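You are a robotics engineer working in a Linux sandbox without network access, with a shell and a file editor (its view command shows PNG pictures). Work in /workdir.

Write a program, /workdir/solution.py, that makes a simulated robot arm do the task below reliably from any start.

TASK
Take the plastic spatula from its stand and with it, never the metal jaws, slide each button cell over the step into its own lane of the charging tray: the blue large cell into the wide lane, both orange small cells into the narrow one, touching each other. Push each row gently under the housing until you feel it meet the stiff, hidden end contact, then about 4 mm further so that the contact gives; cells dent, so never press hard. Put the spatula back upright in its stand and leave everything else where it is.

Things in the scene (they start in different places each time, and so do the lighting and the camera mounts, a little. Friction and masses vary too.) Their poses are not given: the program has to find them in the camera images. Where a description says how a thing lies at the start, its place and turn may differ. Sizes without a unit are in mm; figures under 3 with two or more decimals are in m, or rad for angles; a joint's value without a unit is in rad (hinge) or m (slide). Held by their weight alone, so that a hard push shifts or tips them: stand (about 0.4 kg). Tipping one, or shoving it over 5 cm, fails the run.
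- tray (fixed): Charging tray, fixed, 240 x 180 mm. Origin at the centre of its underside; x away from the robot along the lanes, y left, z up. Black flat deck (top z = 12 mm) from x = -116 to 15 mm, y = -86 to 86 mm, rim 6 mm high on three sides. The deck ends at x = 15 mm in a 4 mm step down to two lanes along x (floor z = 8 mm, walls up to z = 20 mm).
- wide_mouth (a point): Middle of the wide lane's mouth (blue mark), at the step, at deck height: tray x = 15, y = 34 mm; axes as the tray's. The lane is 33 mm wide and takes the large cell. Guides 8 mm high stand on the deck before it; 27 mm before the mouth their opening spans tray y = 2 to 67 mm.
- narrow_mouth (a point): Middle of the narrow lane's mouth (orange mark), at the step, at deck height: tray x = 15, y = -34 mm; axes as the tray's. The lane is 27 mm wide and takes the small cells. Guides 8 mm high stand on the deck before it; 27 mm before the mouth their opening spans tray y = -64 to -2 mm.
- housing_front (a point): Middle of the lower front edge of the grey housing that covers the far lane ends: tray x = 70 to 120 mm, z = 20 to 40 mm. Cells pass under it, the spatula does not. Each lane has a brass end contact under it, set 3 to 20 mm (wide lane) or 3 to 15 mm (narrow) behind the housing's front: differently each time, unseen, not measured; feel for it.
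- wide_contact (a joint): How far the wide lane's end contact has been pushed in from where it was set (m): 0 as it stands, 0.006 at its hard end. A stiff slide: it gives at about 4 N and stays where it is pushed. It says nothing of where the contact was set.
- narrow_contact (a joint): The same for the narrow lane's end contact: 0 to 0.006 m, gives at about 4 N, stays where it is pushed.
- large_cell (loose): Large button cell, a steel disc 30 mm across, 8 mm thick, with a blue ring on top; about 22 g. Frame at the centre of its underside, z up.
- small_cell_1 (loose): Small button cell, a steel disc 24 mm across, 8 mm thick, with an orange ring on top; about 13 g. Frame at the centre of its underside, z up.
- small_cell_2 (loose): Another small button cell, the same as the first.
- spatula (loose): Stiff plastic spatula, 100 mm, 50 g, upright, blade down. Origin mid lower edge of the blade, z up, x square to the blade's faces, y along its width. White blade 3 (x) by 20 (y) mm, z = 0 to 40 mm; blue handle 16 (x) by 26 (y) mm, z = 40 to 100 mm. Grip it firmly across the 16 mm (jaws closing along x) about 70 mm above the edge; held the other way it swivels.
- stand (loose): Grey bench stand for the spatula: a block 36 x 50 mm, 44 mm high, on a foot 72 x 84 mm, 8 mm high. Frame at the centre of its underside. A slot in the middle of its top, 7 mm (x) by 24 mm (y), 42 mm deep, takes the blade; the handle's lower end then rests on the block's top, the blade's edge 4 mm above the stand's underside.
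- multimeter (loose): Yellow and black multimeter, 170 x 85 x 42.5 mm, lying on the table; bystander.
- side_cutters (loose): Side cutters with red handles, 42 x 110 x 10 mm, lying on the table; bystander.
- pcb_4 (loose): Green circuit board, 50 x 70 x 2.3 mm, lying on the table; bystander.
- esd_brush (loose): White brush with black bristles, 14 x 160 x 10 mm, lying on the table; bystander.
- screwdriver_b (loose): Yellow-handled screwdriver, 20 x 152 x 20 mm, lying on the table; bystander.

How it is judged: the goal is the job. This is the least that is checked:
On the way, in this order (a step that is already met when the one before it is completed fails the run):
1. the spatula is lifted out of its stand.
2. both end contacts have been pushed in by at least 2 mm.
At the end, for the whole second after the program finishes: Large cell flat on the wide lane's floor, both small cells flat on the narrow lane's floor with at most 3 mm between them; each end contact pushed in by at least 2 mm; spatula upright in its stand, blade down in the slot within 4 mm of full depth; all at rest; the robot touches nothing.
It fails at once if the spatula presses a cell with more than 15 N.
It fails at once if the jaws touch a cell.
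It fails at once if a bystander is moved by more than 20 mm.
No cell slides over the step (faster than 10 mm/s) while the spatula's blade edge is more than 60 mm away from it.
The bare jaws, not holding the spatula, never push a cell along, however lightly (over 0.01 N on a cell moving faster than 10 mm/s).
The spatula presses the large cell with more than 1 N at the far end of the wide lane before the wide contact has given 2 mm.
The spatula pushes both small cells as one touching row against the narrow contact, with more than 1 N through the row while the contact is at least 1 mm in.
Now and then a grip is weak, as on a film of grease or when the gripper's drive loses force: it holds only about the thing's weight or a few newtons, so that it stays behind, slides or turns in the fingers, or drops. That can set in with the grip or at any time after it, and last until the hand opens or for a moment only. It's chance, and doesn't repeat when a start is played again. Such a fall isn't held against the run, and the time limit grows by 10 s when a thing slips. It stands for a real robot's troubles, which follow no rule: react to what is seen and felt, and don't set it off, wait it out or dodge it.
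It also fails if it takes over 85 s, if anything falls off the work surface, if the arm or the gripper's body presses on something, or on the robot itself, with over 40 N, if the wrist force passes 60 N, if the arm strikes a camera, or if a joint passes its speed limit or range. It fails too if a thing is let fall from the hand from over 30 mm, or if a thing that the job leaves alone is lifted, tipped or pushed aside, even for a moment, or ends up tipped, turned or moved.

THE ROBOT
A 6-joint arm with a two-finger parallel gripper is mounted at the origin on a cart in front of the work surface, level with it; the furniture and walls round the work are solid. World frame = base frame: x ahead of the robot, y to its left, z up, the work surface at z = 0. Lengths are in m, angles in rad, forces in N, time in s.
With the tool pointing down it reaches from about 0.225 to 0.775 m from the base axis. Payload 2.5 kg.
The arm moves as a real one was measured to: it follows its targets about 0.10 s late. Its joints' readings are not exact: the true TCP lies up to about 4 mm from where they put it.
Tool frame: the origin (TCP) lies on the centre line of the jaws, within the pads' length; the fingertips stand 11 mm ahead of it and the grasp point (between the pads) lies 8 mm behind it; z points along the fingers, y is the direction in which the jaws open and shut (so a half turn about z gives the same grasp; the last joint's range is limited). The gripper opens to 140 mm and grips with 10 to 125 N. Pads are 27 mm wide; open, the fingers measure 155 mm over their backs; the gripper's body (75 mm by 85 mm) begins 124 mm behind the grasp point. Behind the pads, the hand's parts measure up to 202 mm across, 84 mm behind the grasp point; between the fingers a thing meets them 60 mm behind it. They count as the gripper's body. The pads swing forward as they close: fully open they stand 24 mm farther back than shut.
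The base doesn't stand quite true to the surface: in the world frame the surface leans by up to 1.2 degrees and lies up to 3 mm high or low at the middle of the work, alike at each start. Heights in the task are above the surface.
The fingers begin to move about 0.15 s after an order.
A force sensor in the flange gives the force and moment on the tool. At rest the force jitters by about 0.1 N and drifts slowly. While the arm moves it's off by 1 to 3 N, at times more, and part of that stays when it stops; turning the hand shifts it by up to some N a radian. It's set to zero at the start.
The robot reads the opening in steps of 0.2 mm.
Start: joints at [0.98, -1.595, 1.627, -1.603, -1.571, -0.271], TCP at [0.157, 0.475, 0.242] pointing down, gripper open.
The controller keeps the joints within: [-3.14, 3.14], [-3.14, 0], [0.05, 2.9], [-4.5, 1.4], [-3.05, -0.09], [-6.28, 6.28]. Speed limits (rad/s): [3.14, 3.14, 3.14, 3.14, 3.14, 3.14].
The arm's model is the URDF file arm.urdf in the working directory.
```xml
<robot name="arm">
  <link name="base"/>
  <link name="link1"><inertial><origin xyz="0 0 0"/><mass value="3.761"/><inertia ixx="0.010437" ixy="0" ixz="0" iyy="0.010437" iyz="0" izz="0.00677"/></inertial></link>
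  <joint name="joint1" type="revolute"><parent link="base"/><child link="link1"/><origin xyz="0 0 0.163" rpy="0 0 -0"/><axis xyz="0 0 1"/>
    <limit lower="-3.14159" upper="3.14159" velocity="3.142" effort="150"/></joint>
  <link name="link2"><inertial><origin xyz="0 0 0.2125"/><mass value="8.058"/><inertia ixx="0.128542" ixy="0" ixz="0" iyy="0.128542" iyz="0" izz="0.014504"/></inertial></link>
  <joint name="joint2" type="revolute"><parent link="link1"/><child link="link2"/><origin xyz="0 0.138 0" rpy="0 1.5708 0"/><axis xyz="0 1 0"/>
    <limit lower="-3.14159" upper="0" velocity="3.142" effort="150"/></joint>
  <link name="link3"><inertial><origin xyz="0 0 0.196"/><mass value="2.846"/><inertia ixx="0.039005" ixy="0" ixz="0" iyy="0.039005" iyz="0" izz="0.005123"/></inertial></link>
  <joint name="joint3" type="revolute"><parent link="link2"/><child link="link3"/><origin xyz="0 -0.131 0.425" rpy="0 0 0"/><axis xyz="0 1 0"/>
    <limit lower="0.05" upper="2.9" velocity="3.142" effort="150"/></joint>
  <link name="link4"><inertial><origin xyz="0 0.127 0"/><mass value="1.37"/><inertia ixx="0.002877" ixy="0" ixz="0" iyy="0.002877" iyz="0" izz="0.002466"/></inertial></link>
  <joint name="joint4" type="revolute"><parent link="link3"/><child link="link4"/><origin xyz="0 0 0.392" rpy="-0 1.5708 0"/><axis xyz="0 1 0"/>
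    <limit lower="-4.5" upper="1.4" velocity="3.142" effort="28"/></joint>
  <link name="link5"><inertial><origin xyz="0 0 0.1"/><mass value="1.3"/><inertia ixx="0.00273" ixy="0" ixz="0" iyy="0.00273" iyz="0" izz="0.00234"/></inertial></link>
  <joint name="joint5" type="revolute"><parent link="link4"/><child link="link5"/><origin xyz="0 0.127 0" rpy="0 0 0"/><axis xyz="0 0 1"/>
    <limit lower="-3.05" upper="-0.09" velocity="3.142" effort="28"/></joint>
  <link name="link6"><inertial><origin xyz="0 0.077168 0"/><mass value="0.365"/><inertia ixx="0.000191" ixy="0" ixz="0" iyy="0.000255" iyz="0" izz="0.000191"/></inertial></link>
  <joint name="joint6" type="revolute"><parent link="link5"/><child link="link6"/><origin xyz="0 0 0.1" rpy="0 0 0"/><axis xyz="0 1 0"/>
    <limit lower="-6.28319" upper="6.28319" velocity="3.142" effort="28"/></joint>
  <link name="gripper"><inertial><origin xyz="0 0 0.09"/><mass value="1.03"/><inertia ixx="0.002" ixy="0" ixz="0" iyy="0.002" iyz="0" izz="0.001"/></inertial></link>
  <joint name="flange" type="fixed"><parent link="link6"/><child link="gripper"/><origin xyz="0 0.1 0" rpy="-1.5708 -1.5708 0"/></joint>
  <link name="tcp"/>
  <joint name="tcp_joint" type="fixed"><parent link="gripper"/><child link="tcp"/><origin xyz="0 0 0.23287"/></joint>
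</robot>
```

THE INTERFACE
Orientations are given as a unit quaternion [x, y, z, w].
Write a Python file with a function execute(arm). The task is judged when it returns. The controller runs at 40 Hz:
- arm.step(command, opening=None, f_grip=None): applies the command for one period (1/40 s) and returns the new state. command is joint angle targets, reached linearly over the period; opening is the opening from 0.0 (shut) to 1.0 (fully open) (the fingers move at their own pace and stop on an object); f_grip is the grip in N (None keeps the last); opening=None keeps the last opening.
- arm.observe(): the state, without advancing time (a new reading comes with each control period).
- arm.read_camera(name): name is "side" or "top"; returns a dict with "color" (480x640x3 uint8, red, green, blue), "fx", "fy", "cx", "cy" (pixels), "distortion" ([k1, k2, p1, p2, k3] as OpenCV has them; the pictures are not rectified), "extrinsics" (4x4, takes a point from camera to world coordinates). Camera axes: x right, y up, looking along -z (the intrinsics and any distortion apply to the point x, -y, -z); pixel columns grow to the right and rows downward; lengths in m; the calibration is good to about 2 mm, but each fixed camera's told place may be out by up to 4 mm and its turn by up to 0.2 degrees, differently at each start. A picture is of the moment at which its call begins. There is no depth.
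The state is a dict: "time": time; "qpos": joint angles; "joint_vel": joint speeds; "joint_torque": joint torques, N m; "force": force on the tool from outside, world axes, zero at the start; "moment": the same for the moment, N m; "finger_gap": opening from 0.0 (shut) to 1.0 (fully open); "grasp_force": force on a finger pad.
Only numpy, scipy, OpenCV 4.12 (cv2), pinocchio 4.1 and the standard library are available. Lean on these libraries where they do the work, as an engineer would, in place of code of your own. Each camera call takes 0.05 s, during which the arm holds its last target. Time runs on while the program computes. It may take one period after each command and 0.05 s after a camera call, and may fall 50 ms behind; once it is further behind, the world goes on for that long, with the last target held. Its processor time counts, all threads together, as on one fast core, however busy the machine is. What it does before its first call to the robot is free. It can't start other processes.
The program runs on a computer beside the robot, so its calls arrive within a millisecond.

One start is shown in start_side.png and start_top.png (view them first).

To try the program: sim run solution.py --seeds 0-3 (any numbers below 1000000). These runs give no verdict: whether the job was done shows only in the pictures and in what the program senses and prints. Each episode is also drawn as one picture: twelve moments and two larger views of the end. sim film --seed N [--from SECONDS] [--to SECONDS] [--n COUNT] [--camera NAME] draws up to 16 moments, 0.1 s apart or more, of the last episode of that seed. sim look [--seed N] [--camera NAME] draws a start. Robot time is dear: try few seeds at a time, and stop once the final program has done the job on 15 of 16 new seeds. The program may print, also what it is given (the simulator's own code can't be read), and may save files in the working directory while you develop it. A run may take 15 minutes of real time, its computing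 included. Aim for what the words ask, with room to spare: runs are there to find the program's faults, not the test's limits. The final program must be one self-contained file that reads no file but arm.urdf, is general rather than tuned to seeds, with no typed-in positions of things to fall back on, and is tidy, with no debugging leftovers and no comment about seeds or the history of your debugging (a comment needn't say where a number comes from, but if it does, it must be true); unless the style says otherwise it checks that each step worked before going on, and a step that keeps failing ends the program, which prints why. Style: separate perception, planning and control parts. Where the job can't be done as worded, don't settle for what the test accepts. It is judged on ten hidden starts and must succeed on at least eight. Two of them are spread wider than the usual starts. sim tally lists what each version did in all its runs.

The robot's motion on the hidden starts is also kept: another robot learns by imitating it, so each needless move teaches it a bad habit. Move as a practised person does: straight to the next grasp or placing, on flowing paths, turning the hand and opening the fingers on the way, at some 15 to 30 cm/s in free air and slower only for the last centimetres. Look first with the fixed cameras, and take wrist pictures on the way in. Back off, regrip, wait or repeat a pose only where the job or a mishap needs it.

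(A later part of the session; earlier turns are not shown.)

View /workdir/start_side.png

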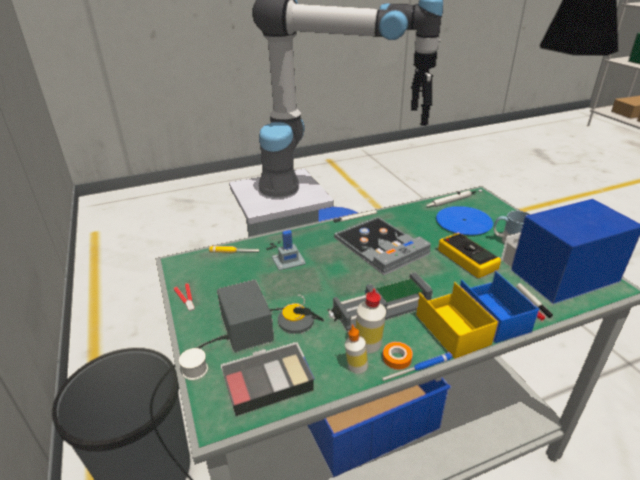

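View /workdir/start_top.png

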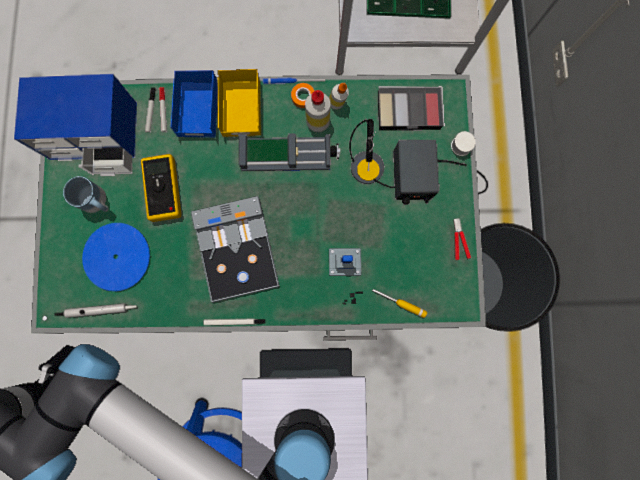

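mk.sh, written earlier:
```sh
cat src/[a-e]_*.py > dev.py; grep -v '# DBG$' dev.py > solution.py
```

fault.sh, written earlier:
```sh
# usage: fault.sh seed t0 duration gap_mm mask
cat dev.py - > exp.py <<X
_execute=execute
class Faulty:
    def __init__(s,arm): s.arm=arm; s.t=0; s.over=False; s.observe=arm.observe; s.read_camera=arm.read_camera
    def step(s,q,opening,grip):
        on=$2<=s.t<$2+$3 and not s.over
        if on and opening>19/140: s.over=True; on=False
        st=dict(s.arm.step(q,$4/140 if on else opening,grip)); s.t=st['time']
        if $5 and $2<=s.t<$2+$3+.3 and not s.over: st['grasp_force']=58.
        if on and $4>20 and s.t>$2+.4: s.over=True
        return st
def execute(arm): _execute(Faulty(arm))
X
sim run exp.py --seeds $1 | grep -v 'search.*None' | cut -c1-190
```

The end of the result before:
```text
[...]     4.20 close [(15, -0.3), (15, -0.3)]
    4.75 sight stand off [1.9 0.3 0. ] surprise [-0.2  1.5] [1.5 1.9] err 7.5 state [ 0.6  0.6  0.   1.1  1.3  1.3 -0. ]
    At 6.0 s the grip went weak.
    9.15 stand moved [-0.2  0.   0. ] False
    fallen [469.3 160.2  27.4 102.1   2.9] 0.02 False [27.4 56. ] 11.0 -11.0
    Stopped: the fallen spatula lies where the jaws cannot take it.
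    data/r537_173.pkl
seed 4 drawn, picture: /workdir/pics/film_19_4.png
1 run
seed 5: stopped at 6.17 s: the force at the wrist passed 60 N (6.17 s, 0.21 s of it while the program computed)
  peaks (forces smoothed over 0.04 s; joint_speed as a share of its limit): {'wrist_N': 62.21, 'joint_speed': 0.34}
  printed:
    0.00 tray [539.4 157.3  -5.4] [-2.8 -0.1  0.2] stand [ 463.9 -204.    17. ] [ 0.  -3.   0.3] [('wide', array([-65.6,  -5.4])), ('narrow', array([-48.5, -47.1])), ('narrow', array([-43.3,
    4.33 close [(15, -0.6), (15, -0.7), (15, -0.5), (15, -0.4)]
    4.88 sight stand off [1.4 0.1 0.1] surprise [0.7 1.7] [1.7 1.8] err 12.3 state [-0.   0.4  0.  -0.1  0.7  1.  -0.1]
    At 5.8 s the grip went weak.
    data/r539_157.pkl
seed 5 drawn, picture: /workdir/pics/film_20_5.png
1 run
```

```bash
cd /workdir; python show.py r537_173; mv m.png m1.png; python show.py r539_157 5.3 7; sim film --seed 5 --from 5.6 --to 6.2 --n 6
```

View /workdir/m1.png

View /workdir/z.png

```text
picture: /workdir/pics/part_0_5.png
```

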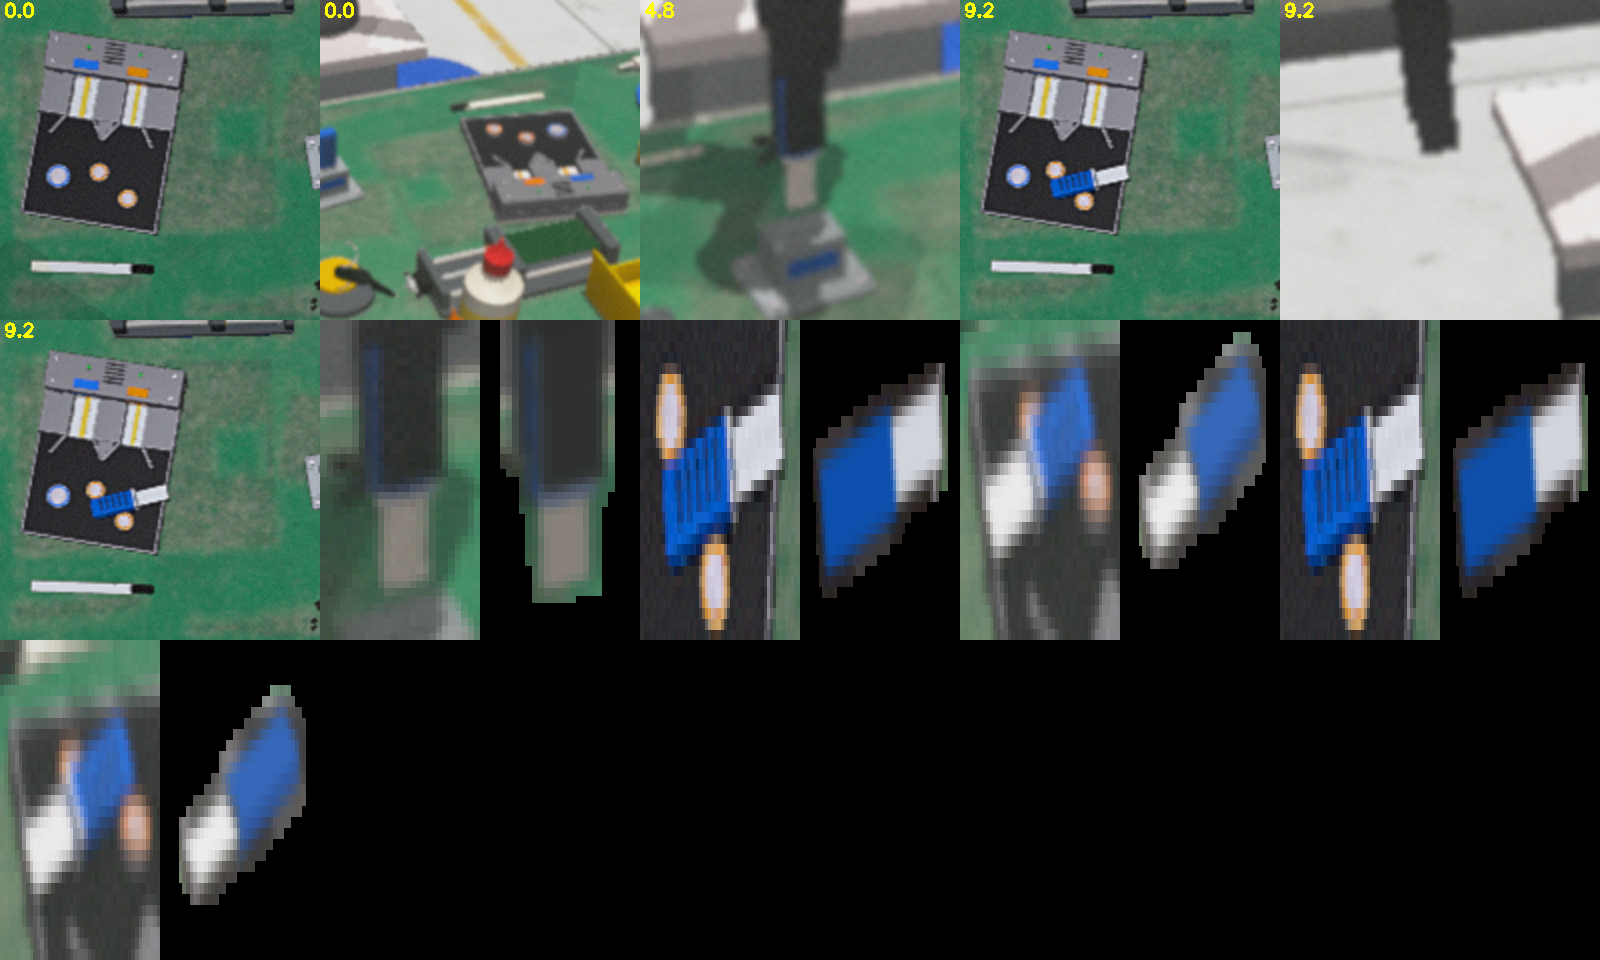

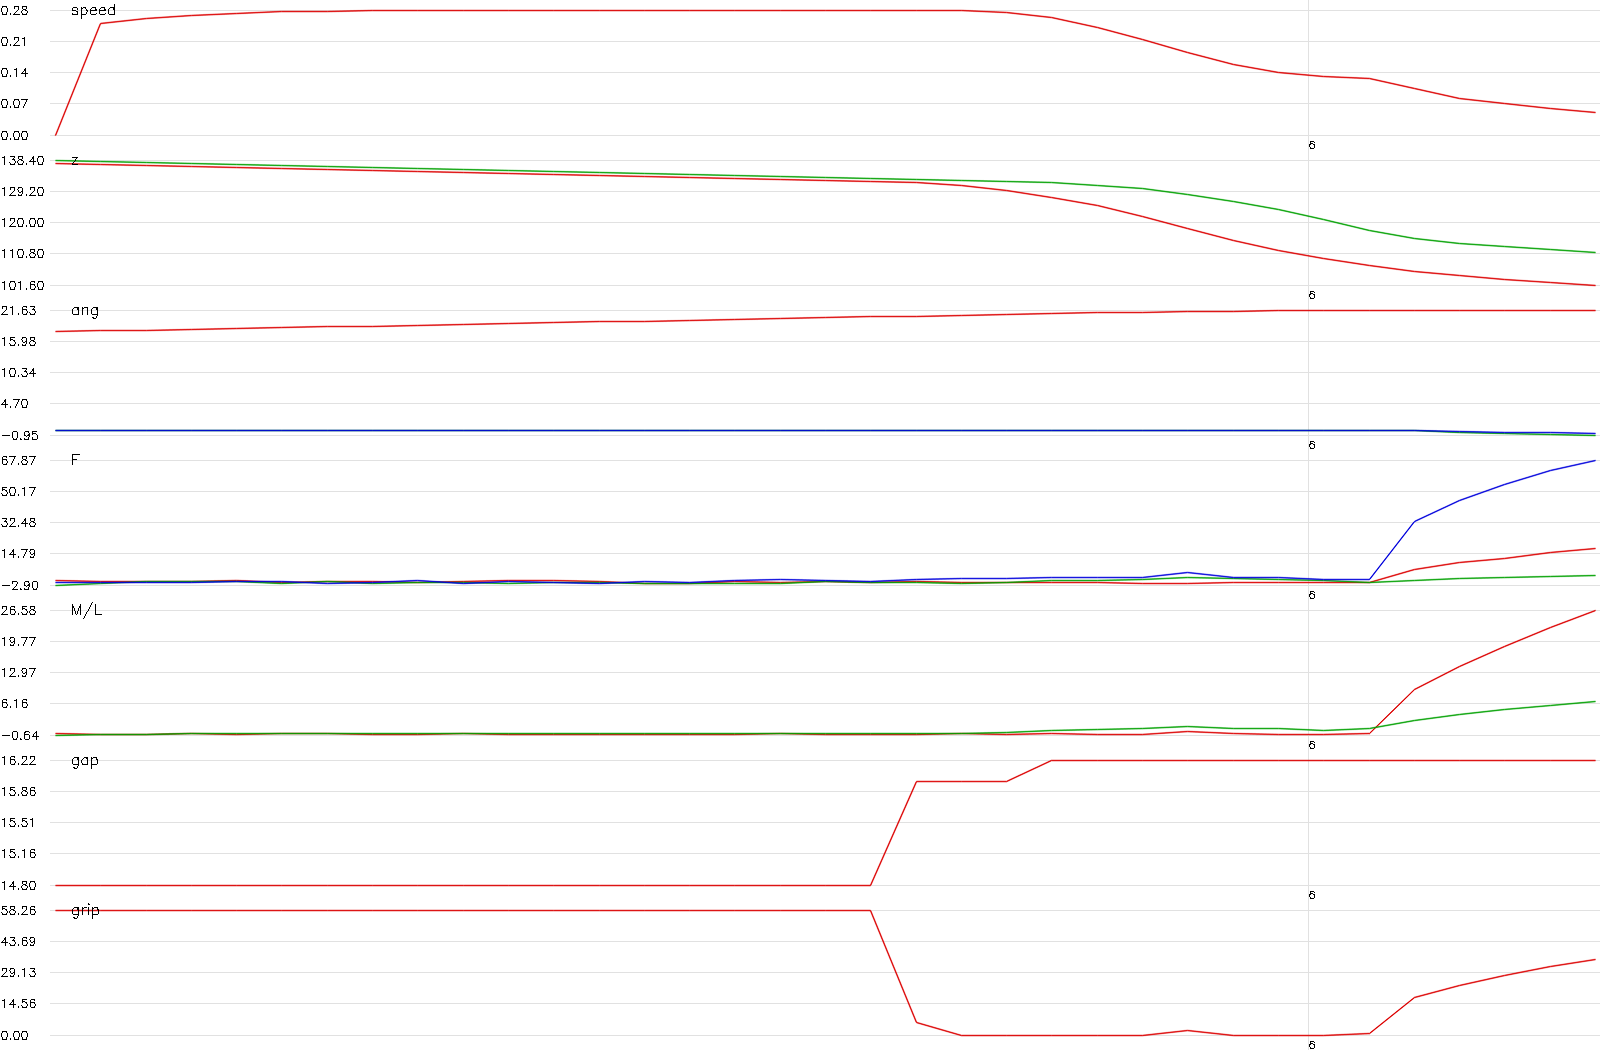

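```bash
cd /workdir; python - <<'E'
from sub import sub
sub('src/d_ctl.py',
('''weak."""
''','''weak."""
        self.tare()
'''),
('''            if np.linalg.norm(velocity * METRIC) < 0.01:''','''            if self.force()[2] > 6:
                return self.recoil((0, 0, 6 * MM))
            if np.linalg.norm(velocity * METRIC) < 0.01:'''))
sub('src/e_job.py',("55 * MM if far","50 * MM if far"))
E
sh mk.sh; sh fault.sh 5 5.25 99 30 1; sh fault.sh 4 8.8 99 16.1 0
```

```text
seed 5: ran (52.02 s, 0.34 s of it while the program computed)
  peaks (forces smoothed over 0.04 s; joint_speed as a share of its limit): {'wrist_N': 9.77, 'joint_speed': 0.66}
  printed:
    0.00 tray [539.4 157.3  -5.4] [-2.8 -0.1  0.2] stand [ 463.9 -204.    17. ] [ 0.  -3.   0.3] [('wide', array([-65.6,  -5.4])), ('narrow', array([-48.5, -47.1])), ('narrow', array([-43.3,
    4.36 close [(15, -0.6), (15, -0.7), (15, -0.5), (15, -0.5)]
    4.91 sight stand off [ 1.5 -0.   0.2] surprise [0.7 1.6] [1.7 1.8] err 12.2 state [-0.1  0.4  0.  -0.2  0.7  1.  -0. ]
    At 5.7 s the grip went weak.
    8.53 stand moved [-0.2 -0.   0. ] False
    fallen [454.1  21.6   8.5 119.1   0.3] 0.008 False [26.1 54.5] 11.0 1.0475816
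    12.86 close [(25, -0.2), (24, -0.3), (23, -0.4), (23, -0.3)]
    At 13.0 s the grip went weak.
    13.26    search [760.8 561.1] [ 0.   0.  -0.1]
    13.26    slipped [ 6.8  6.  -8.8]
    15.83 regrip 0.0 -9.13914861749998 None
    16.91 close []
    At 16.9 s the spatula left the jaws.
    19.33 stand moved [-0.2 -0.   0. ] False
    fallen [454.2  25.6   8.6 119.3   0.6] 0.008 False [26. 55.] 11.0 -0.027999237
    23.67 close [(24, -0.2), (23, -0.3), (23, -0.2)]
    28.47 seat 0.0 0.0 4.651316805244527
    30.19 recount [('wide', array([-65.6,  -5.4])), ('narrow', array([-48.5, -47.1])), ('narrow', array([-43.4,  47.3]))] [78, 68, 67]
    31.57 close [(15, -0.7), (15, -0.8), (15, -0.6), (15, -0.6)]
    32.12 sight stand off [ 1.7 -0.7  0.3] surprise [1.6 2.1] [1.1 1.3] err 11.3 state [-0.3  0.5  0.  -0.6  1.1  1.  -0.1]
    33.84 sight tray off [3.5 1.6 1.2] surprise [1.7 1.9] [2.7 2.4] err 23.3 state [-0.1 -0.8 -0.  -0.8  1.6  1.7 -0.5]
    34.77 deck [-85.7 -16.3  12.4]
    37.79 contact wide 43.1 [47.2 34.   9.2] lateral -0.1 [0.  0.1 0.1 0.1 1.1 2.1 3.  4.  4.4 4.4 4.4 4.4 4.4 4.4 4.4 4.4 4.4 4.4 4.4 4.3 4.3 4.3 4.2 4.2]
    38.94 sight tray off [2.9 1.5 1.1] surprise [ 0.4 -0.5] [1.4 1.8] err 21.6 state [-0.3 -0.7 -0.  -0.9  1.9  2.1 -0.2]
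    42.34 sight tray off [0.6 0.2 0.6] surprise [0.9 2. ] [1.1 1.7] err 16.2 state [ 0.3 -2.2 -0.  -0.7  1.2  1.2 -0.2]
    45.94 contact narrow 28.4 [ 32.6 -34.    9.6] lateral -0.1 [0.  0.  0.3 1.3 2.  2.7 3.6 4.2 4.3 4.1 4.3 4.4 4.4 4.1 4.1 4.2 4.3 4.3 4.1 4.  4.  4.3 4.3 4.3]
    47.94 sight stand off [2.5 0.4 0.6] surprise [1.2 2. ] [1.1 1.3] err 11.9 state [ 0.5 -2.   0.2 -0.5  0.9  1.6 -0.4]
    47.94 recount [('wide', array([63., 35.])), ('narrow', array([ 69., -34.])), ('narrow', array([ 46., -36.]))] [55, 73, 71]
    49.74 seat 0.0 0.0 0.44777743988261287
    data/r539_157.pkl
seed 5 drawn, picture: /workdir/pics/film_21_5.png
1 run
seed 4: ran (51.43 s, 0.28 s of it while the program computed)
  peaks (forces smoothed over 0.04 s; joint_speed as a share of its limit): {'wrist_N': 47.52, 'joint_speed': 0.73}
  printed:
    0.00 tray [537.3 173.8 -10.7] [ 2.  -3.6  0.2] stand [ 495.6 -132.9    7.6] [ 5.8 -5.6 -0.9] [('wide', array([-64.8,  48. ])), ('narrow', array([-51.7,  -3.5])), ('narrow', array([-79.7,
    4.18 close [(15, -0.3), (15, -0.3)]
    At 4.4 s the grip went weak.
    5.93 close [(15, -0.3), (15, -0.2)]
    At 6.1 s the grip went weak.
    7.66 close [(15, -0.4), (15, -0.3), (15, -0.2)]
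    8.21 sight stand off [ 2.  -0.3 -0.1] surprise [-0.2  1.7] [1.5 1.9] err 7.6 state [ 0.7  0.7  0.   1.4  1.3  1.3 -0. ]
    At 9.0 s the grip went weak.
    9.41    search [ 219.2 -524.4] [0.  0.1 0.3]
    9.41    slipped [-1.1 51.5 17. ]
    11.16 regrip 0.0 4.389817350531941 None
    12.53 close []
    At 12.5 s the spatula left the jaws.
    14.96 stand moved [-0.2  0.1  0. ] False
    fallen [446.6  74.7   8.2 142.8   0.4] 0.008 False [26.3 54.5] 11.0 -9.910244
    18.71 close [(28, -0.2), (27, 0.3)]
    22.08 seat 0.0 0.0 44.39668723111602
    22.78 seat -0.003 0.0 39.98947343928624
    23.63 seat 0.003 0.0 40.74636419363455
    24.46 seat 0.0 -0.003 39.4818517445269
    26.21 seat 0.0 0.003 1.0091998634982335
    27.93 recount [('wide', array([-64.8,  48. ])), ('narrow', array([-79.7, -46. ])), ('narrow', array([-51.7,  -3.5]))] [77, 70, 69]
    29.31 close [(15, -0.3), (15, -0.4), (15, -0.2), (15, -0.2)]
    At 29.5 s the grip went weak.
    31.03 close [(15, -0.5), (15, -0.4), (15, -0.2)]
    31.58 sight stand off [ 0.7  0.2 -0.3] surprise [0.2 0.5] [1.1 1.4] err 8.0 state [ 0.7  0.8  0.   1.4  1.6  0.3 -0. ]
    33.41 sight tray off [-2.1  0.4  1. ] surprise [-0.1  3. ] [2.8 2.1] err 10.3 state [ 2.6 -1.2 -0.1  1.6  0.9 -0.5 -1. ]
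    34.23 deck [-88.2  52.3  13.2]
    37.76 contact wide 50.9 [54.9 34.1  9.2] lateral -0.0 [0.  0.  0.  0.  0.2 1.6 2.5 3.3 4.2 4.2 4.3 4.2 4.3 4.3 4.2 4.3 4.2 4.2 4.2 4.2 4.2 4.2 4.2 4.2]
    39.26 sight tray off [-1.7 -1.3 -0.2] surprise [-0.4  1.7] [1.1 1.5] err 16.4 state [ 4.7 -2.3  0.   1.7  0.8 -0.5  0.1]
    42.63 sight tray off [-1.9 -0.  -0. ] surprise [ 0.4 -0.9] [1.  1.4] err 7.9 state [ 4.2 -2.3  0.   1.7  0.7 -0.6  0.1]
    45.58 contact narrow 26.7 [ 30.8 -34.   10.1] lateral -0.2 [0.1 0.  0.6 1.4 2.1 2.9 3.6 4.3 4.3 4.2 4.3 4.2 4.2 4.3 4.1 4.2 4.2 4.1 4.2 4.1 4.  4.2 4.1 4.1]
    47.33 sight stand off [ 1.   0.3 -0.4] surprise [0.4 0.6] [1.1 1.4] err 7.7 state [ 4.3 -2.   0.1  1.8  0.8 -0.3  0. ]
    47.33 recount [('wide', array([71., 32.])), ('narrow', array([ 47., -35.])), ('narrow', array([ 70., -34.]))] [49, 71, 53]
    49.16 seat 0.0 0.0 0.12058805063565325
    data/r537_173.pkl
seed 4 drawn, picture: /workdir/pics/film_22_4.png
1 run
```

```bash
cd /workdir; python - <<'E'
import pickle,numpy as np
np.set_printoptions(precision=1,suppress=True,linewidth=250)
for f,ts in (('r537_173',(4.4,6.1,29.5,9.0)),('r539_157',(13.0,))):
  L=pickle.load(open('data/%s.pkl'%f,'rb'))['log']
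  for t in ts:
    S=L[(L[:,0]>t-.3)&(L[:,0]<t+.55)]; print(f,t); print(S[:,20]); print(S[:,19]*1e3); print(S[:,9]*1e3)
E
python show.py r537_173 8 30
```

View /workdir/z.png

View /workdir/pics/film_22_4.png

```text
r537_173 4.4
[32.  58.2 58.3 58.3 58.3 58.2 58.2 59.2 59.3 59.3 32.5 13.3  5.7  2.9  2.3  1.9  1.6  1.6  1.6  1.6  1.6  1.6  1.6  1.6  1.6  1.8  1.9  1.9  2.   2.   2.   2.1]
[15.3 14.8 14.8 14.8 14.8 14.8 14.8 14.8 14.8 14.8 15.3 15.7 16.  16.  16.  16.  16.  16.  16.  16.  16.  16.  16.  16.  16.  16.  16.  16.  16.  16.  16.  16. ]
[74.1 74.2 74.1 74.2 74.1 74.2 74.2 74.5 75.  76.  77.5 79.5 81.9 84.4 86.6 88.2 89.3 90.  90.3 90.5 90.7 90.7 90.6 90.3 89.9 89.3 88.6 87.8 87.  86.2 85.3 84.5]
r537_173 6.1
[ 0.   0.  35.9 58.2 58.3 58.3 58.3 58.2 58.2 59.2 59.2 59.2 32.5 13.6  9.5  8.   7.6  7.4  7.4  7.3  7.3  7.3  7.3  7.3  7.3  7.3  7.3  7.3  7.3  7.3  7.3  7.3]
[18.3 16.2 15.3 14.8 14.8 14.8 14.8 14.8 14.8 14.8 14.8 14.8 15.3 15.7 15.7 15.7 15.7 15.7 15.7 15.7 15.7 15.7 15.7 15.7 15.7 15.7 15.7 15.7 15.7 15.7 15.7 15.7]
[74.  74.  74.1 74.2 74.1 74.2 74.2 74.2 74.2 74.5 75.  76.  77.5 79.5 81.9 84.4 86.6 88.2 89.3 89.9 90.3 90.5 90.7 90.7 90.5 90.3 89.8 89.3 88.5 87.8 87.  86.1]
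r537_173 29.5
[ 0.  31.9 58.2 58.3 58.3 58.3 58.2 58.2 59.2 59.2 59.2 32.5 14.5 10.4  9.   8.6  8.4  8.3  8.3  8.3  8.3  8.3  8.3  8.3  8.3  8.3  8.3  8.3  8.3  8.3  8.3  8.3]
[16.4 15.3 14.8 14.8 14.8 14.8 14.8 14.8 14.8 14.8 14.8 15.3 15.7 15.7 15.7 15.7 15.7 15.7 15.7 15.7 15.7 15.7 15.7 15.7 15.7 15.7 15.7 15.7 15.7 15.7 15.7 15.7]
[74.  74.  74.1 74.1 74.1 74.1 74.2 74.2 74.5 75.  76.  77.5 79.5 81.9 84.4 86.6 88.2 89.3 89.9 90.3 90.5 90.7 90.7 90.6 90.3 89.9 89.3 88.5 87.8 87.  86.1 85.3]
r537_173 9.0
[58.3 58.3 58.2 58.2 58.2 58.2 58.2 58.2 58.2 58.2 58.2  6.   0.   0.   0.   0.   0.   0.   0.   0.   0.  11.4 38.6 25.1  0.2  0.   0.   0.   0.   0.   0.   0. ]
[14.8 14.8 14.8 14.8 14.8 14.8 14.8 14.8 14.8 14.8 14.8 16.  16.  16.  16.2 16.2 16.2 16.2 16.2 16.2 16.2 16.2 16.2 16.2 16.2 16.2 16.2 16.2 16.2 16.2 16.2 16.2]
[136.8 136.4 136.  135.6 135.2 134.8 134.4 134.  133.6 133.2 132.8 132.4 132.  131.6 131.1 130.3 129.1 127.4 125.3 122.7 119.8 116.8 114.8 115.  116.3 117.8 119.5 120.8 121.7 122.7 122.7 122.8]
r539_157 13.0
[ 0.   0.   0.  17.9 39.1 58.6 58.5 58.5 58.5 58.5 58.7 58.6 58.6 29.  12.1  5.7  5.4  4.6  4.   2.8  0.5  0.   0.   0.   0.   0.   0.   0.   0.   0.   0.   0. ]
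[30.6 28.4 26.6 24.9 23.7 22.6 22.6 22.6 22.6 22.6 22.6 22.6 22.6 24.4 25.4 25.6 25.6 25.6 25.6 25.6 25.6 18.6  8.5  0.   0.   0.   0.   0.   0.   0.   0.   0. ]
[24.  24.  24.  24.1 24.2 24.2 24.2 24.2 24.3 24.3 24.5 25.1 26.1 27.6 29.6 32.  34.6 36.9 38.6 39.8 40.5 40.9 41.1 41.3 41.3 41.3 41.3 41.3 41.4 41.6 41.9 42.2]
```

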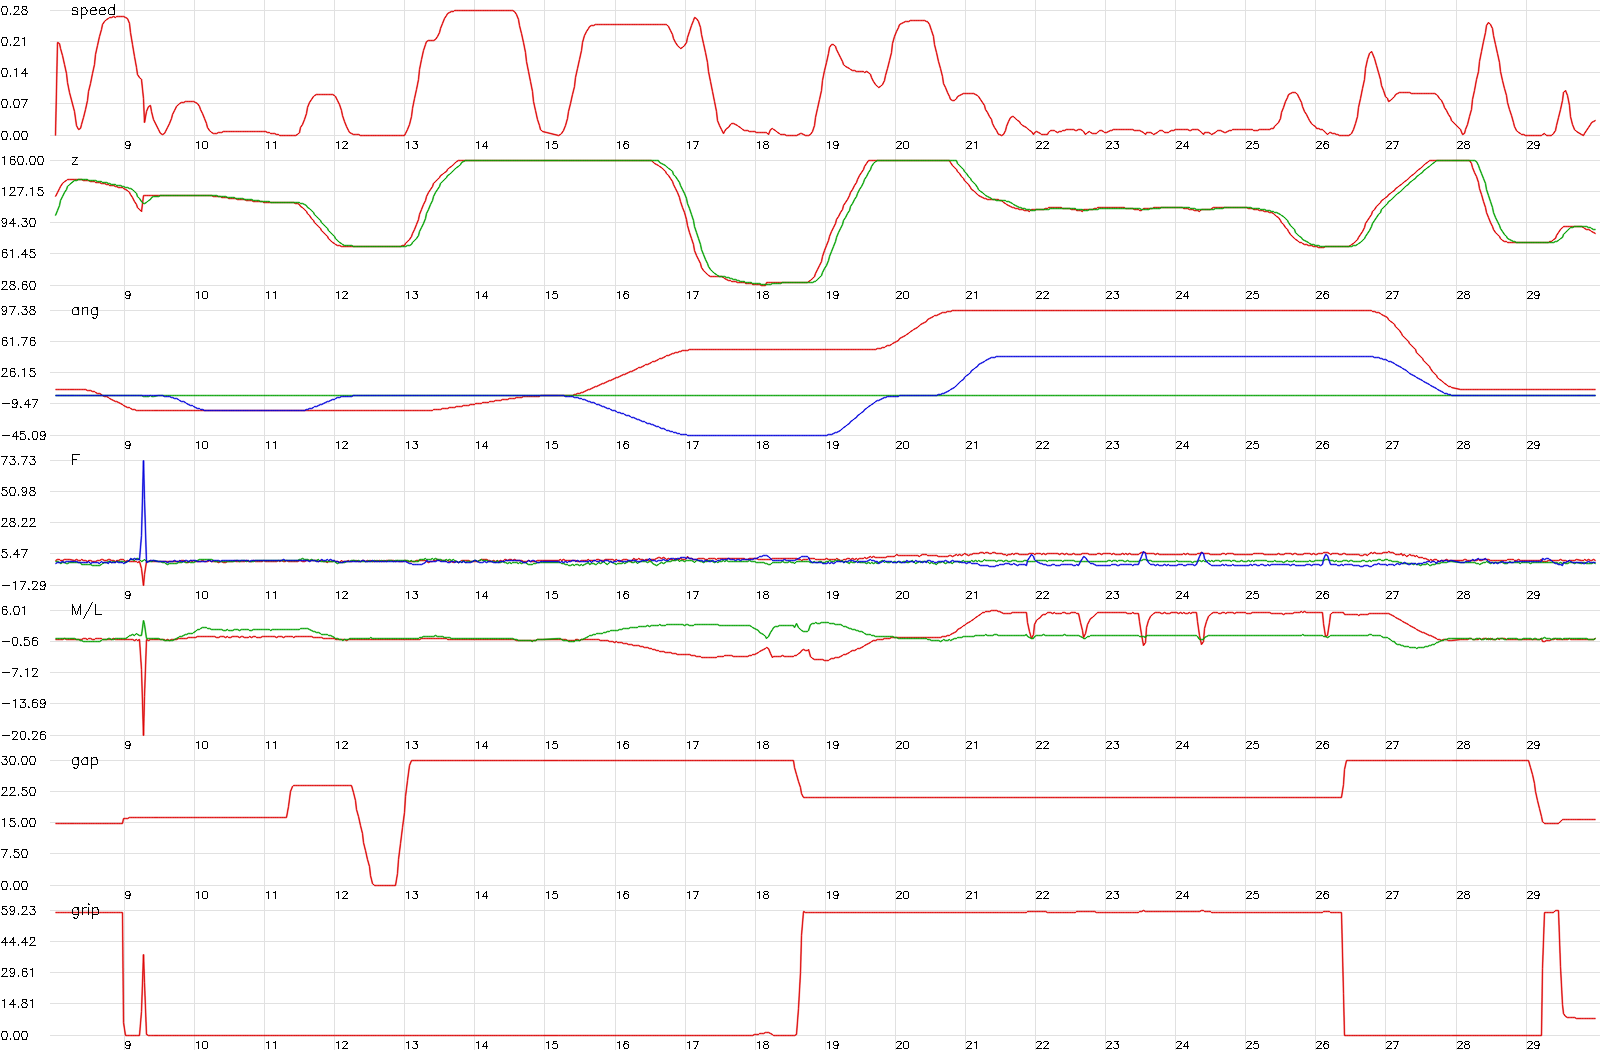

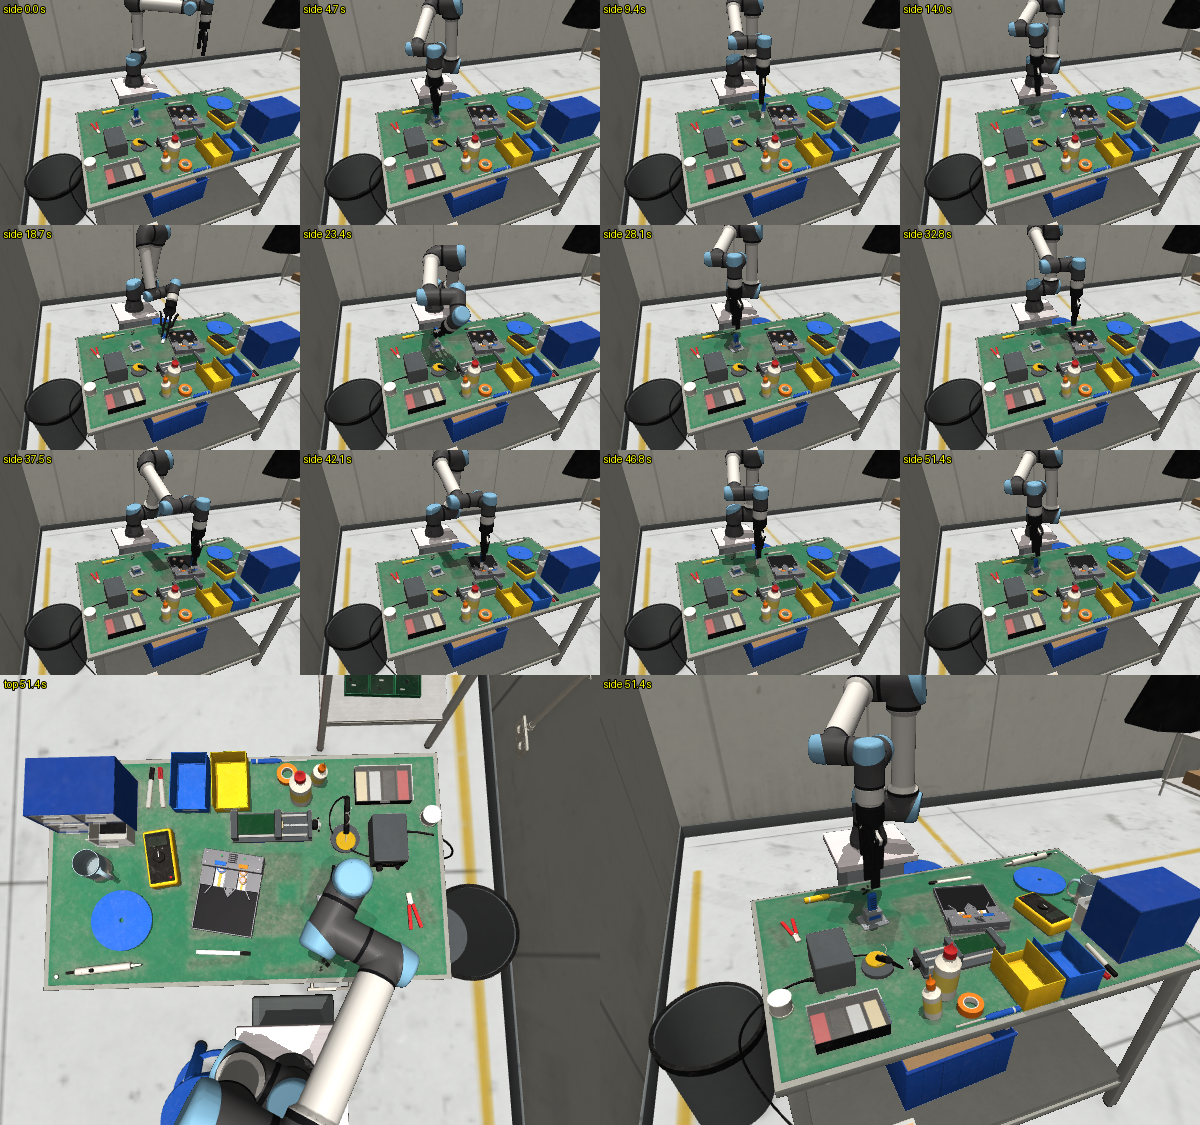

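```bash
cd /workdir; python - <<'E'
from sub import sub
sub('src/d_ctl.py',
(('    def brake(','    def touch_down'),'''    def brake(self, down_to=np.inf):
        """Come smoothly to rest; while something is held but weakly, sink towards a height."""
        self.tare()
        for _ in range(round(0.7 / DT)):
            if self.velocity[2] < 0 and (self.state["grasp_force"] < 0.7 or self.force()[2] > 6):
                self.target[2], self.velocity[2], down_to = self.hand()[2, 3] + 3 * MM, 0, np.inf
            room = 0.0 if self.firm else max(self.target[2] - down_to, 0)
            change = np.array([0, 0, -min(0.15, 7 * room), 0, 0, 0]) - self.velocity
            velocity = self.velocity + change / max(1, np.linalg.norm(change * METRIC) / (2.0 * DT))
            self.step(self.target + velocity * DT)
            if np.linalg.norm(velocity * METRIC) < 0.01:
                return

'''))
sub('src/e_job.py',
("MOST_MISHAPS = 7","MOST_MISHAPS = 10"),
(("    def look_at_hand","        seen = apply(pose(shift)"),'''    def glance(self):
        """A quick look for a large slip of the spatula in the hand, which the belief then takes on.

        Returns the picture, the name of the thing near the hand, and the hand's pose as that camera has it.
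        """
        hand = self.robot.hand()
        name = self.nearest(hand[:3, 3])
        view = pose((self.side_view[name] - self.belief.pose_of(name))[:3, 3]) @ hand
        side = self.robot.picture("side")
        rough = search_grip(side, self.side_backdrop, view, self.belief.offset, self.side_view["stand"])
        self.say("   search", np.array(search_grip.score), rough)  # DBG
        if rough is not None:
            self.belief.reset_grip(self.fit_spatula(side, view, rough)[1])
            self.dbg.append(fit_parts.last); self.say("   slipped", self.belief.offset * K3)  # DBG
            raise Slipped("the spatula slipped in the jaws")
        return side, name, view

    def fit_spatula(self, side, view, offset):
        return sight_spatula(side, self.side_backdrop, view, offset, self.cells_on(self.side_view["tray"]))

    def sight(self):
        """A glance, and then a measurement of the blade against the tray or stand that it hangs over."""
        belief, hand = self.belief, self.robot.hand()
        side, name, view = self.glance()
        shift, offset, error = self.fit_spatula(side, view, belief.offset)
'''),
("                self.seat_spatula(in_hand(self.belief.offset), self.slot())\n","                self.seat_spatula(in_hand(self.belief.offset), self.slot(),\n                                  doubt=2 * MM if self.belief.height_felt else 5 * MM)\n"),
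("slot, doubt=2 * MM):","slot, doubt):"),
("        self.holding = True\n        L =","        L ="),
("        self.belief.gripped_in_stand(self.grasp)\n","        self.belief.gripped_in_stand(self.grasp)\n        self.holding = True\n"),
("        self.belief.reset_grip(np.zeros(3))\n","        self.belief.reset_grip(np.zeros(3))\n        self.holding = True\n"),
("            self.pushes = None\n            raise Mishap(\"the blade landed","            raise Mishap(\"the blade landed"),
("        self.holding = False\n        self.grasp","        self.holding = False  # the spatula is in the hand in its working grip\n        self.grasp"),
(("    def recover(","    def ground_under"),'''    def recover(self, mishap):
        """Get back to a sound grip on the spatula, or to the spatula standing in its stand."""
        robot = self.robot
        if self.holding:  # sink, so that a sliding spatula comes to stand before it is out of the jaws
            rest = self.spatula_at(to_pose(robot.target + 0.07 * robot.velocity))
            robot.brake(down_to=self.ground_under(rest) + 28 * MM + GRIP_HEIGHT)
        else:
            robot.brake()
        robot.wait(0.15)
        if np.all(np.abs(self.face_on_tray(robot.hand())[:2]) < (0.13, 0.10)):
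            self.pushes = None
        if not self.holding or robot.gap < 8 * MM:
            return self.fetch_spatula()
        over_stand = np.linalg.norm(self.slot()[:2, 3] - robot.target[:2]) < 30 * MM
        if over_stand and self.in_slot():
            return self.put_back()
        sound = robot.firm and not isinstance(mishap, Slipped)
        try:
            if isinstance(mishap, WeakGrip):
                self.belief.doubt_grip(3 * MM, 4 * MM)
                self.scene.sight()
            else:
                self.scene.glance()
        except Slipped:
            sound = False
        if not sound or abs(self.belief.offset[1]) > 6 * MM:
            self.put_back() if over_stand else self.regrip()

    def in_slot(self):
        return self.robot.target[2] - self.belief.offset[1] - GRIP_HEIGHT < STAND_TOP - 8 * MM

'''),
("        if robot.target[2] - self.belief.offset[1] - GRIP_HEIGHT < STAND_TOP - 8 * MM:  # in the slot already\n","        if self.in_slot():\n"),
('raise WeakGrip("the spatula gave way','raise Slipped("the spatula gave way'),
('''        self.let_go()
        here = robot.target
''','''        if robot.wanted_opening == 0 and robot.gap > 8 * MM:  # still in a slanted grip: set it down first
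            robot.touch_down([raised(robot.target, min(30 * MM - robot.target[2], 0))], 0.035, rebound=0)
        self.let_go()
        here = robot.target
'''),
)
sub('src/a_head.py',('''    """The jaws have lost their force."""
''','''    """The jaws have lost their force."""


class Slipped(Mishap):
    """The spatula has moved in the jaws."""
'''))
E
sh mk.sh; sh fault.sh 8 9.0 99 16.1 0;  sh fault.sh 9 5.7 0.05 16.1 0; sh fault.sh 10 10.2 99 16.1 1
```

```text
seed 8: ran (35.03 s, 0.33 s of it while the program computed)
  peaks (forces smoothed over 0.04 s; joint_speed as a share of its limit): {'wrist_N': 9.83, 'joint_speed': 0.69}
  printed:
    0.00 tray [483.2 100.3   7.3] [-0.5 -1.5 -0.1] stand [ 463.4 -255.5   -5.9] [ 0.4 -2.8  0.4] [('wide', array([-51.7, -51.6])), ('narrow', array([-64.9,  -1.4])), ('narrow', array([-68.9,
    4.63 close [(16, -1.4), (15, -0.6), (15, -0.8), (15, -0.7), (15, -0.8)]
    At 4.8 s the grip went weak.
    6.18 close [(15, -0.7), (15, -0.6), (15, -0.4), (15, -0.4)]
    6.73 sight stand off [ 0.2 -1.6  1.2] surprise [0.1 0.8] [1. 2.] err 12.7 state [ 0.5  0.   0.   0.9  0.   0.2 -0. ]
    8.48 sight tray off [2.8 1.4 0.3] surprise [3.8 1.1] [2.8 2.1] err 15.6 state [ 0.2 -2.3 -0.   1.1  1.3  1.7 -0.4]
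    At 10.1 s the spatula gave way on the tray.
    10.88 regrip 11.95808875941433 5.958088759414337 None
    11.61 close [(15, -0.4), (15, -0.2), (15, -0.2)]
    13.56 sight stand off [-0.7 -0.2  1.4] surprise [ 1.1 -0.1] [3.2 3. ] err 14.5 state [ 0.1 -2.6 -0.   0.9  0.8  0.5  0.1]
    13.56 recount [('wide', array([-51.7, -51.5])), ('narrow', array([-64.8,  -1.4])), ('narrow', array([-68.9,  50.4]))] [79, 59, 56]
    15.33 sight tray off [1.7 1.2 0.6] surprise [0.2 1.4] [1.3 1.9] err 15.1 state [ 0.7 -2.8 -0.1  0.7  1.1  0.8 -0.5]
    16.23 deck [-83.    7.2  12.6]
    19.58 sight tray off [3.9 0.2 0.1] surprise [-2.   0.3] [1.6 4.2] err 13.6 state [ 1.5 -1.8 -0.   1.2  2.1  2.   0. ]
    24.26 contact wide 54.8 [58.8 34.   9.1] lateral -0.1 [-0.  -0.  -0.  -0.   0.8  1.8  2.7  3.6  4.2  4.3  4.2  4.3  4.3  4.3  4.2  4.3  4.2  4.3  4.3  4.2  4.2  4.1  4.2  4.2]
    25.58 sight tray off [ 1.5 -0.4  0. ] surprise [1.1 0.8] [1.1 1.5] err 17.3 state [ 1.7 -2.1 -0.   1.2  2.2  2.1  0. ]
    29.01 contact narrow 26.4 [ 30.5 -33.9  10.2] lateral 0.0 [0.1 0.  0.  0.8 1.7 2.4 3.2 4.  4.3 4.2 4.3 4.3 4.2 4.1 4.3 4.3 4.2 4.2 4.3 4.3 4.2 4.2 4.2 4.2]
    30.96 sight stand off [-0.8 -0.2  1.6] surprise [ 0.1 -0.6] [1.  1.4] err 13.6 state [ 1.6 -2.1 -0.1  1.   2.   2.   0. ]
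    30.96 recount [('wide', array([75., 34.])), ('narrow', array([ 46., -35.])), ('narrow', array([ 69., -35.]))] [30, 81, 73]
    32.76 seat 0.0 0.0 0.40776073702278315
    data/r483_100.pkl
seed 8 drawn, picture: /workdir/pics/film_23_8.png
1 run
seed 9: ran (29.16 s, 0.33 s of it while the program computed)
  peaks (forces smoothed over 0.04 s; joint_speed as a share of its limit): {'wrist_N': 9.29, 'joint_speed': 0.72}
  printed:
    0.00 tray [480.9  72.1   7. ] [-9.4 -1.8  0.2] stand [ 418.7 -197.    22.5] [-4.9 -3.6  0.1] [('wide', array([-45.7, -49.6])), ('narrow', array([-62.8,  46.4])), ('narrow', array([-53.9,
    4.38 close [(23, -1.1), (15, -0.6), (15, -0.9), (15, -0.8), (15, -0.8)]
    4.93 sight stand off [ 4.4 -0.5  0.5] surprise [ 3.4 -0.9] [1.9 1.7] err 10.6 state [-2.5  0.2  0.  -5.   0.5  2.6 -0. ]
    At 5.9 s the grip went weak.
    6.18 sight tray off [2.7 0.7 1. ] surprise [ 2.  -0.1] [4.2 4. ] err 12.8 state [-3.1 -1.   0.  -5.1  0.4  3.3  0.1]
    7.36 sight stand off [4.9 0.2 0.2] surprise [ 0.6 -0. ] [1.8 2. ] err 12.9 state [-2.7 -0.5 -0.  -5.1  0.3  3.8  0.2]
    7.36 recount [('wide', array([-45.6, -49.6])), ('narrow', array([-62.9,  46.4])), ('narrow', array([-53.9,   2.9]))] [67, 68, 66]
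    8.91 sight tray off [0.6 0.8 2.1] surprise [ 1.1 -2.5] [1.1 1.5] err 14.9 state [-4.5 -0.9  0.  -5.  -0.1  3.3  0.6]
    9.78 deck [-69.9  14.3  12.6]
    13.11 sight tray off [ 4.8  1.5 -0.6] surprise [2.3 0. ] [1.  1.4] err 16.5 state [-4.3 -1.7  0.1 -4.8 -0.2  3.4  1.1]
    17.21 contact narrow 34.5 [ 38.8 -33.9   9.2] lateral -0.0 [-0.   0.1  0.   0.7  1.6  2.4  3.1  4.   4.2  4.2  4.2  4.3  4.2  4.2  4.3  4.2  4.2  4.2  4.2  4.2  4.1  4.1  3.9  3.9]
    18.56 sight tray off [3.  2.2 0.8] surprise [-0.8 -1.4] [1.5 3.4] err 11.8 state [-4.1 -1.3  0.1 -4.9  0.2  3.8  1.1]
    23.13 contact wide 53.8 [57.9 34.   9.2] lateral -0.1 [ 0.  -0.   0.   0.   1.3  2.3  3.1  4.   4.2  4.2  4.3  4.3  4.3  4.3  4.3  4.2  4.2  4.3  4.3  4.2  4.2  4.1  4.2  4.2]
    25.08 sight stand off [ 4.3 -0.8  0.3] surprise [0.  1.1] [1.1 1.3] err 12.9 state [-4.1 -1.3  0.2 -4.5  0.1  3.8  1. ]
    25.08 recount [('wide', array([73., 35.])), ('narrow', array([ 52., -35.])), ('narrow', array([ 75., -36.]))] [42, 69, 23]
    26.88 seat 0.0 0.0 0.4278846214260251
    data/r480_072.pkl
seed 9 drawn, picture: /workdir/pics/film_24_9.png
1 run
seed 10: ran (31.22 s, 0.24 s of it while the program computed)
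  peaks (forces smoothed over 0.04 s; joint_speed as a share of its limit): {'wrist_N': 9.61, 'joint_speed': 0.53}
  printed:
    0.00 tray [487.1   7.   -8.9] [-5.   3.7  0.1] stand [ 466.6 -301.1   -9. ] [-1.3  1.1  0.9] [('wide', array([-56. ,   3.6])), ('narrow', array([-51.2,  49.6])), ('narrow', array([-51.2,
    4.67 close [(16, -1.6), (15, -0.3), (15, -0.3), (15, -0.3)]
    5.22 sight stand off [-0.4 -1.3 -1.6] surprise [-0.4  2.6] [1. 2.] err 11.2 state [ 1.5 -0.3  0.   3.1 -0.6 -0.3 -0. ]
    6.84 sight tray off [-1.1 -0.1 -0.4] surprise [ 2.  -0.4] [2.7 2.2] err 10.3 state [ 0.5 -2.   0.   2.9 -0.7 -0.4  0.1]
    7.87 deck [-75.6  -7.5  11.4]
    11.29 contact wide 49.8 [54.3 34.   9.5] lateral -0.0 [0.1 0.1 0.1 0.8 2.  3.1 4.2 5.1 5.6 5.5 5.4 5.5 5.5 5.5 5.4 5.5 5.4 5.5 5.5 5.5 5.5 5.5 5.5 5.5]
    11.69    search [544.3 225.8] [-0.  0.  0.]
    11.69    slipped [-1.7 10.3 -0.9]
    At 11.7 s the spatula slipped in the jaws.
    11.94    search [688.6 482.8] [-0.  0.  0.]
    11.94    slipped [-2.4 15.3 -0.6]
    13.07 regrip 7.959551760609113 12.070410892052157 None
    13.89 close [(16, 0.6), (15, -0.2), (15, -0.2)]
    15.79 sight stand off [-0.8 -1.3  0.5] surprise [ 1.6 -0.1] [5.3 4.6] err 17.3 state [ 0.1 -2.5 -0.   2.8 -1.5  0.7  0.1]
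    15.79 recount [('wide', array([70., 35.])), ('narrow', array([-51.2,  49.6])), ('narrow', array([-51.2, -46.9]))] [64, 99, 95]
    17.79 sight tray off [ 2.1 -1.6  0.8] surprise [2.8 1.5] [1.2 2.1] err 12.4 state [-0.1 -4.3 -0.1  2.2 -2.   0.8 -0.8]
    18.67 deck [-57.9  69.   12.9]
    22.14 sight tray off [ 0.6  0.  -0.4] surprise [-1.4 -1.6] [1.1 1.4] err 7.2 state [-0.6 -4.2 -0.   2.5 -2.7 -0.2  0. ]
    24.72 contact narrow 24.7 [ 28.8 -33.9  10.7] lateral -0.0 [-0.   0.   0.3  1.2  2.   2.7  3.5  4.1  4.3  4.3  4.4  4.2  4.2  4.3  4.4  4.2  4.3  4.3  4.3  4.1  4.2  4.2  4.3  4.3]
    26.47 sight stand off [-1.1 -0.5  0.8] surprise [-0.  1.] [1.1 1.4] err 16.6 state [-0.5 -4.3  0.   2.9 -2.8 -0.3 -0. ]
    26.47 recount [('wide', array([70., 35.])), ('narrow', array([ 68., -35.])), ('narrow', array([ 46., -33.]))] [65, 86, 84]
    27.34 seat 0.0 0.0 40.30897480001097
    28.94 seat -0.003 0.0 0.19123622172424748
    data/r487_006.pkl
seed 10 drawn, picture: /workdir/pics/film_25_10.png
1 run
```

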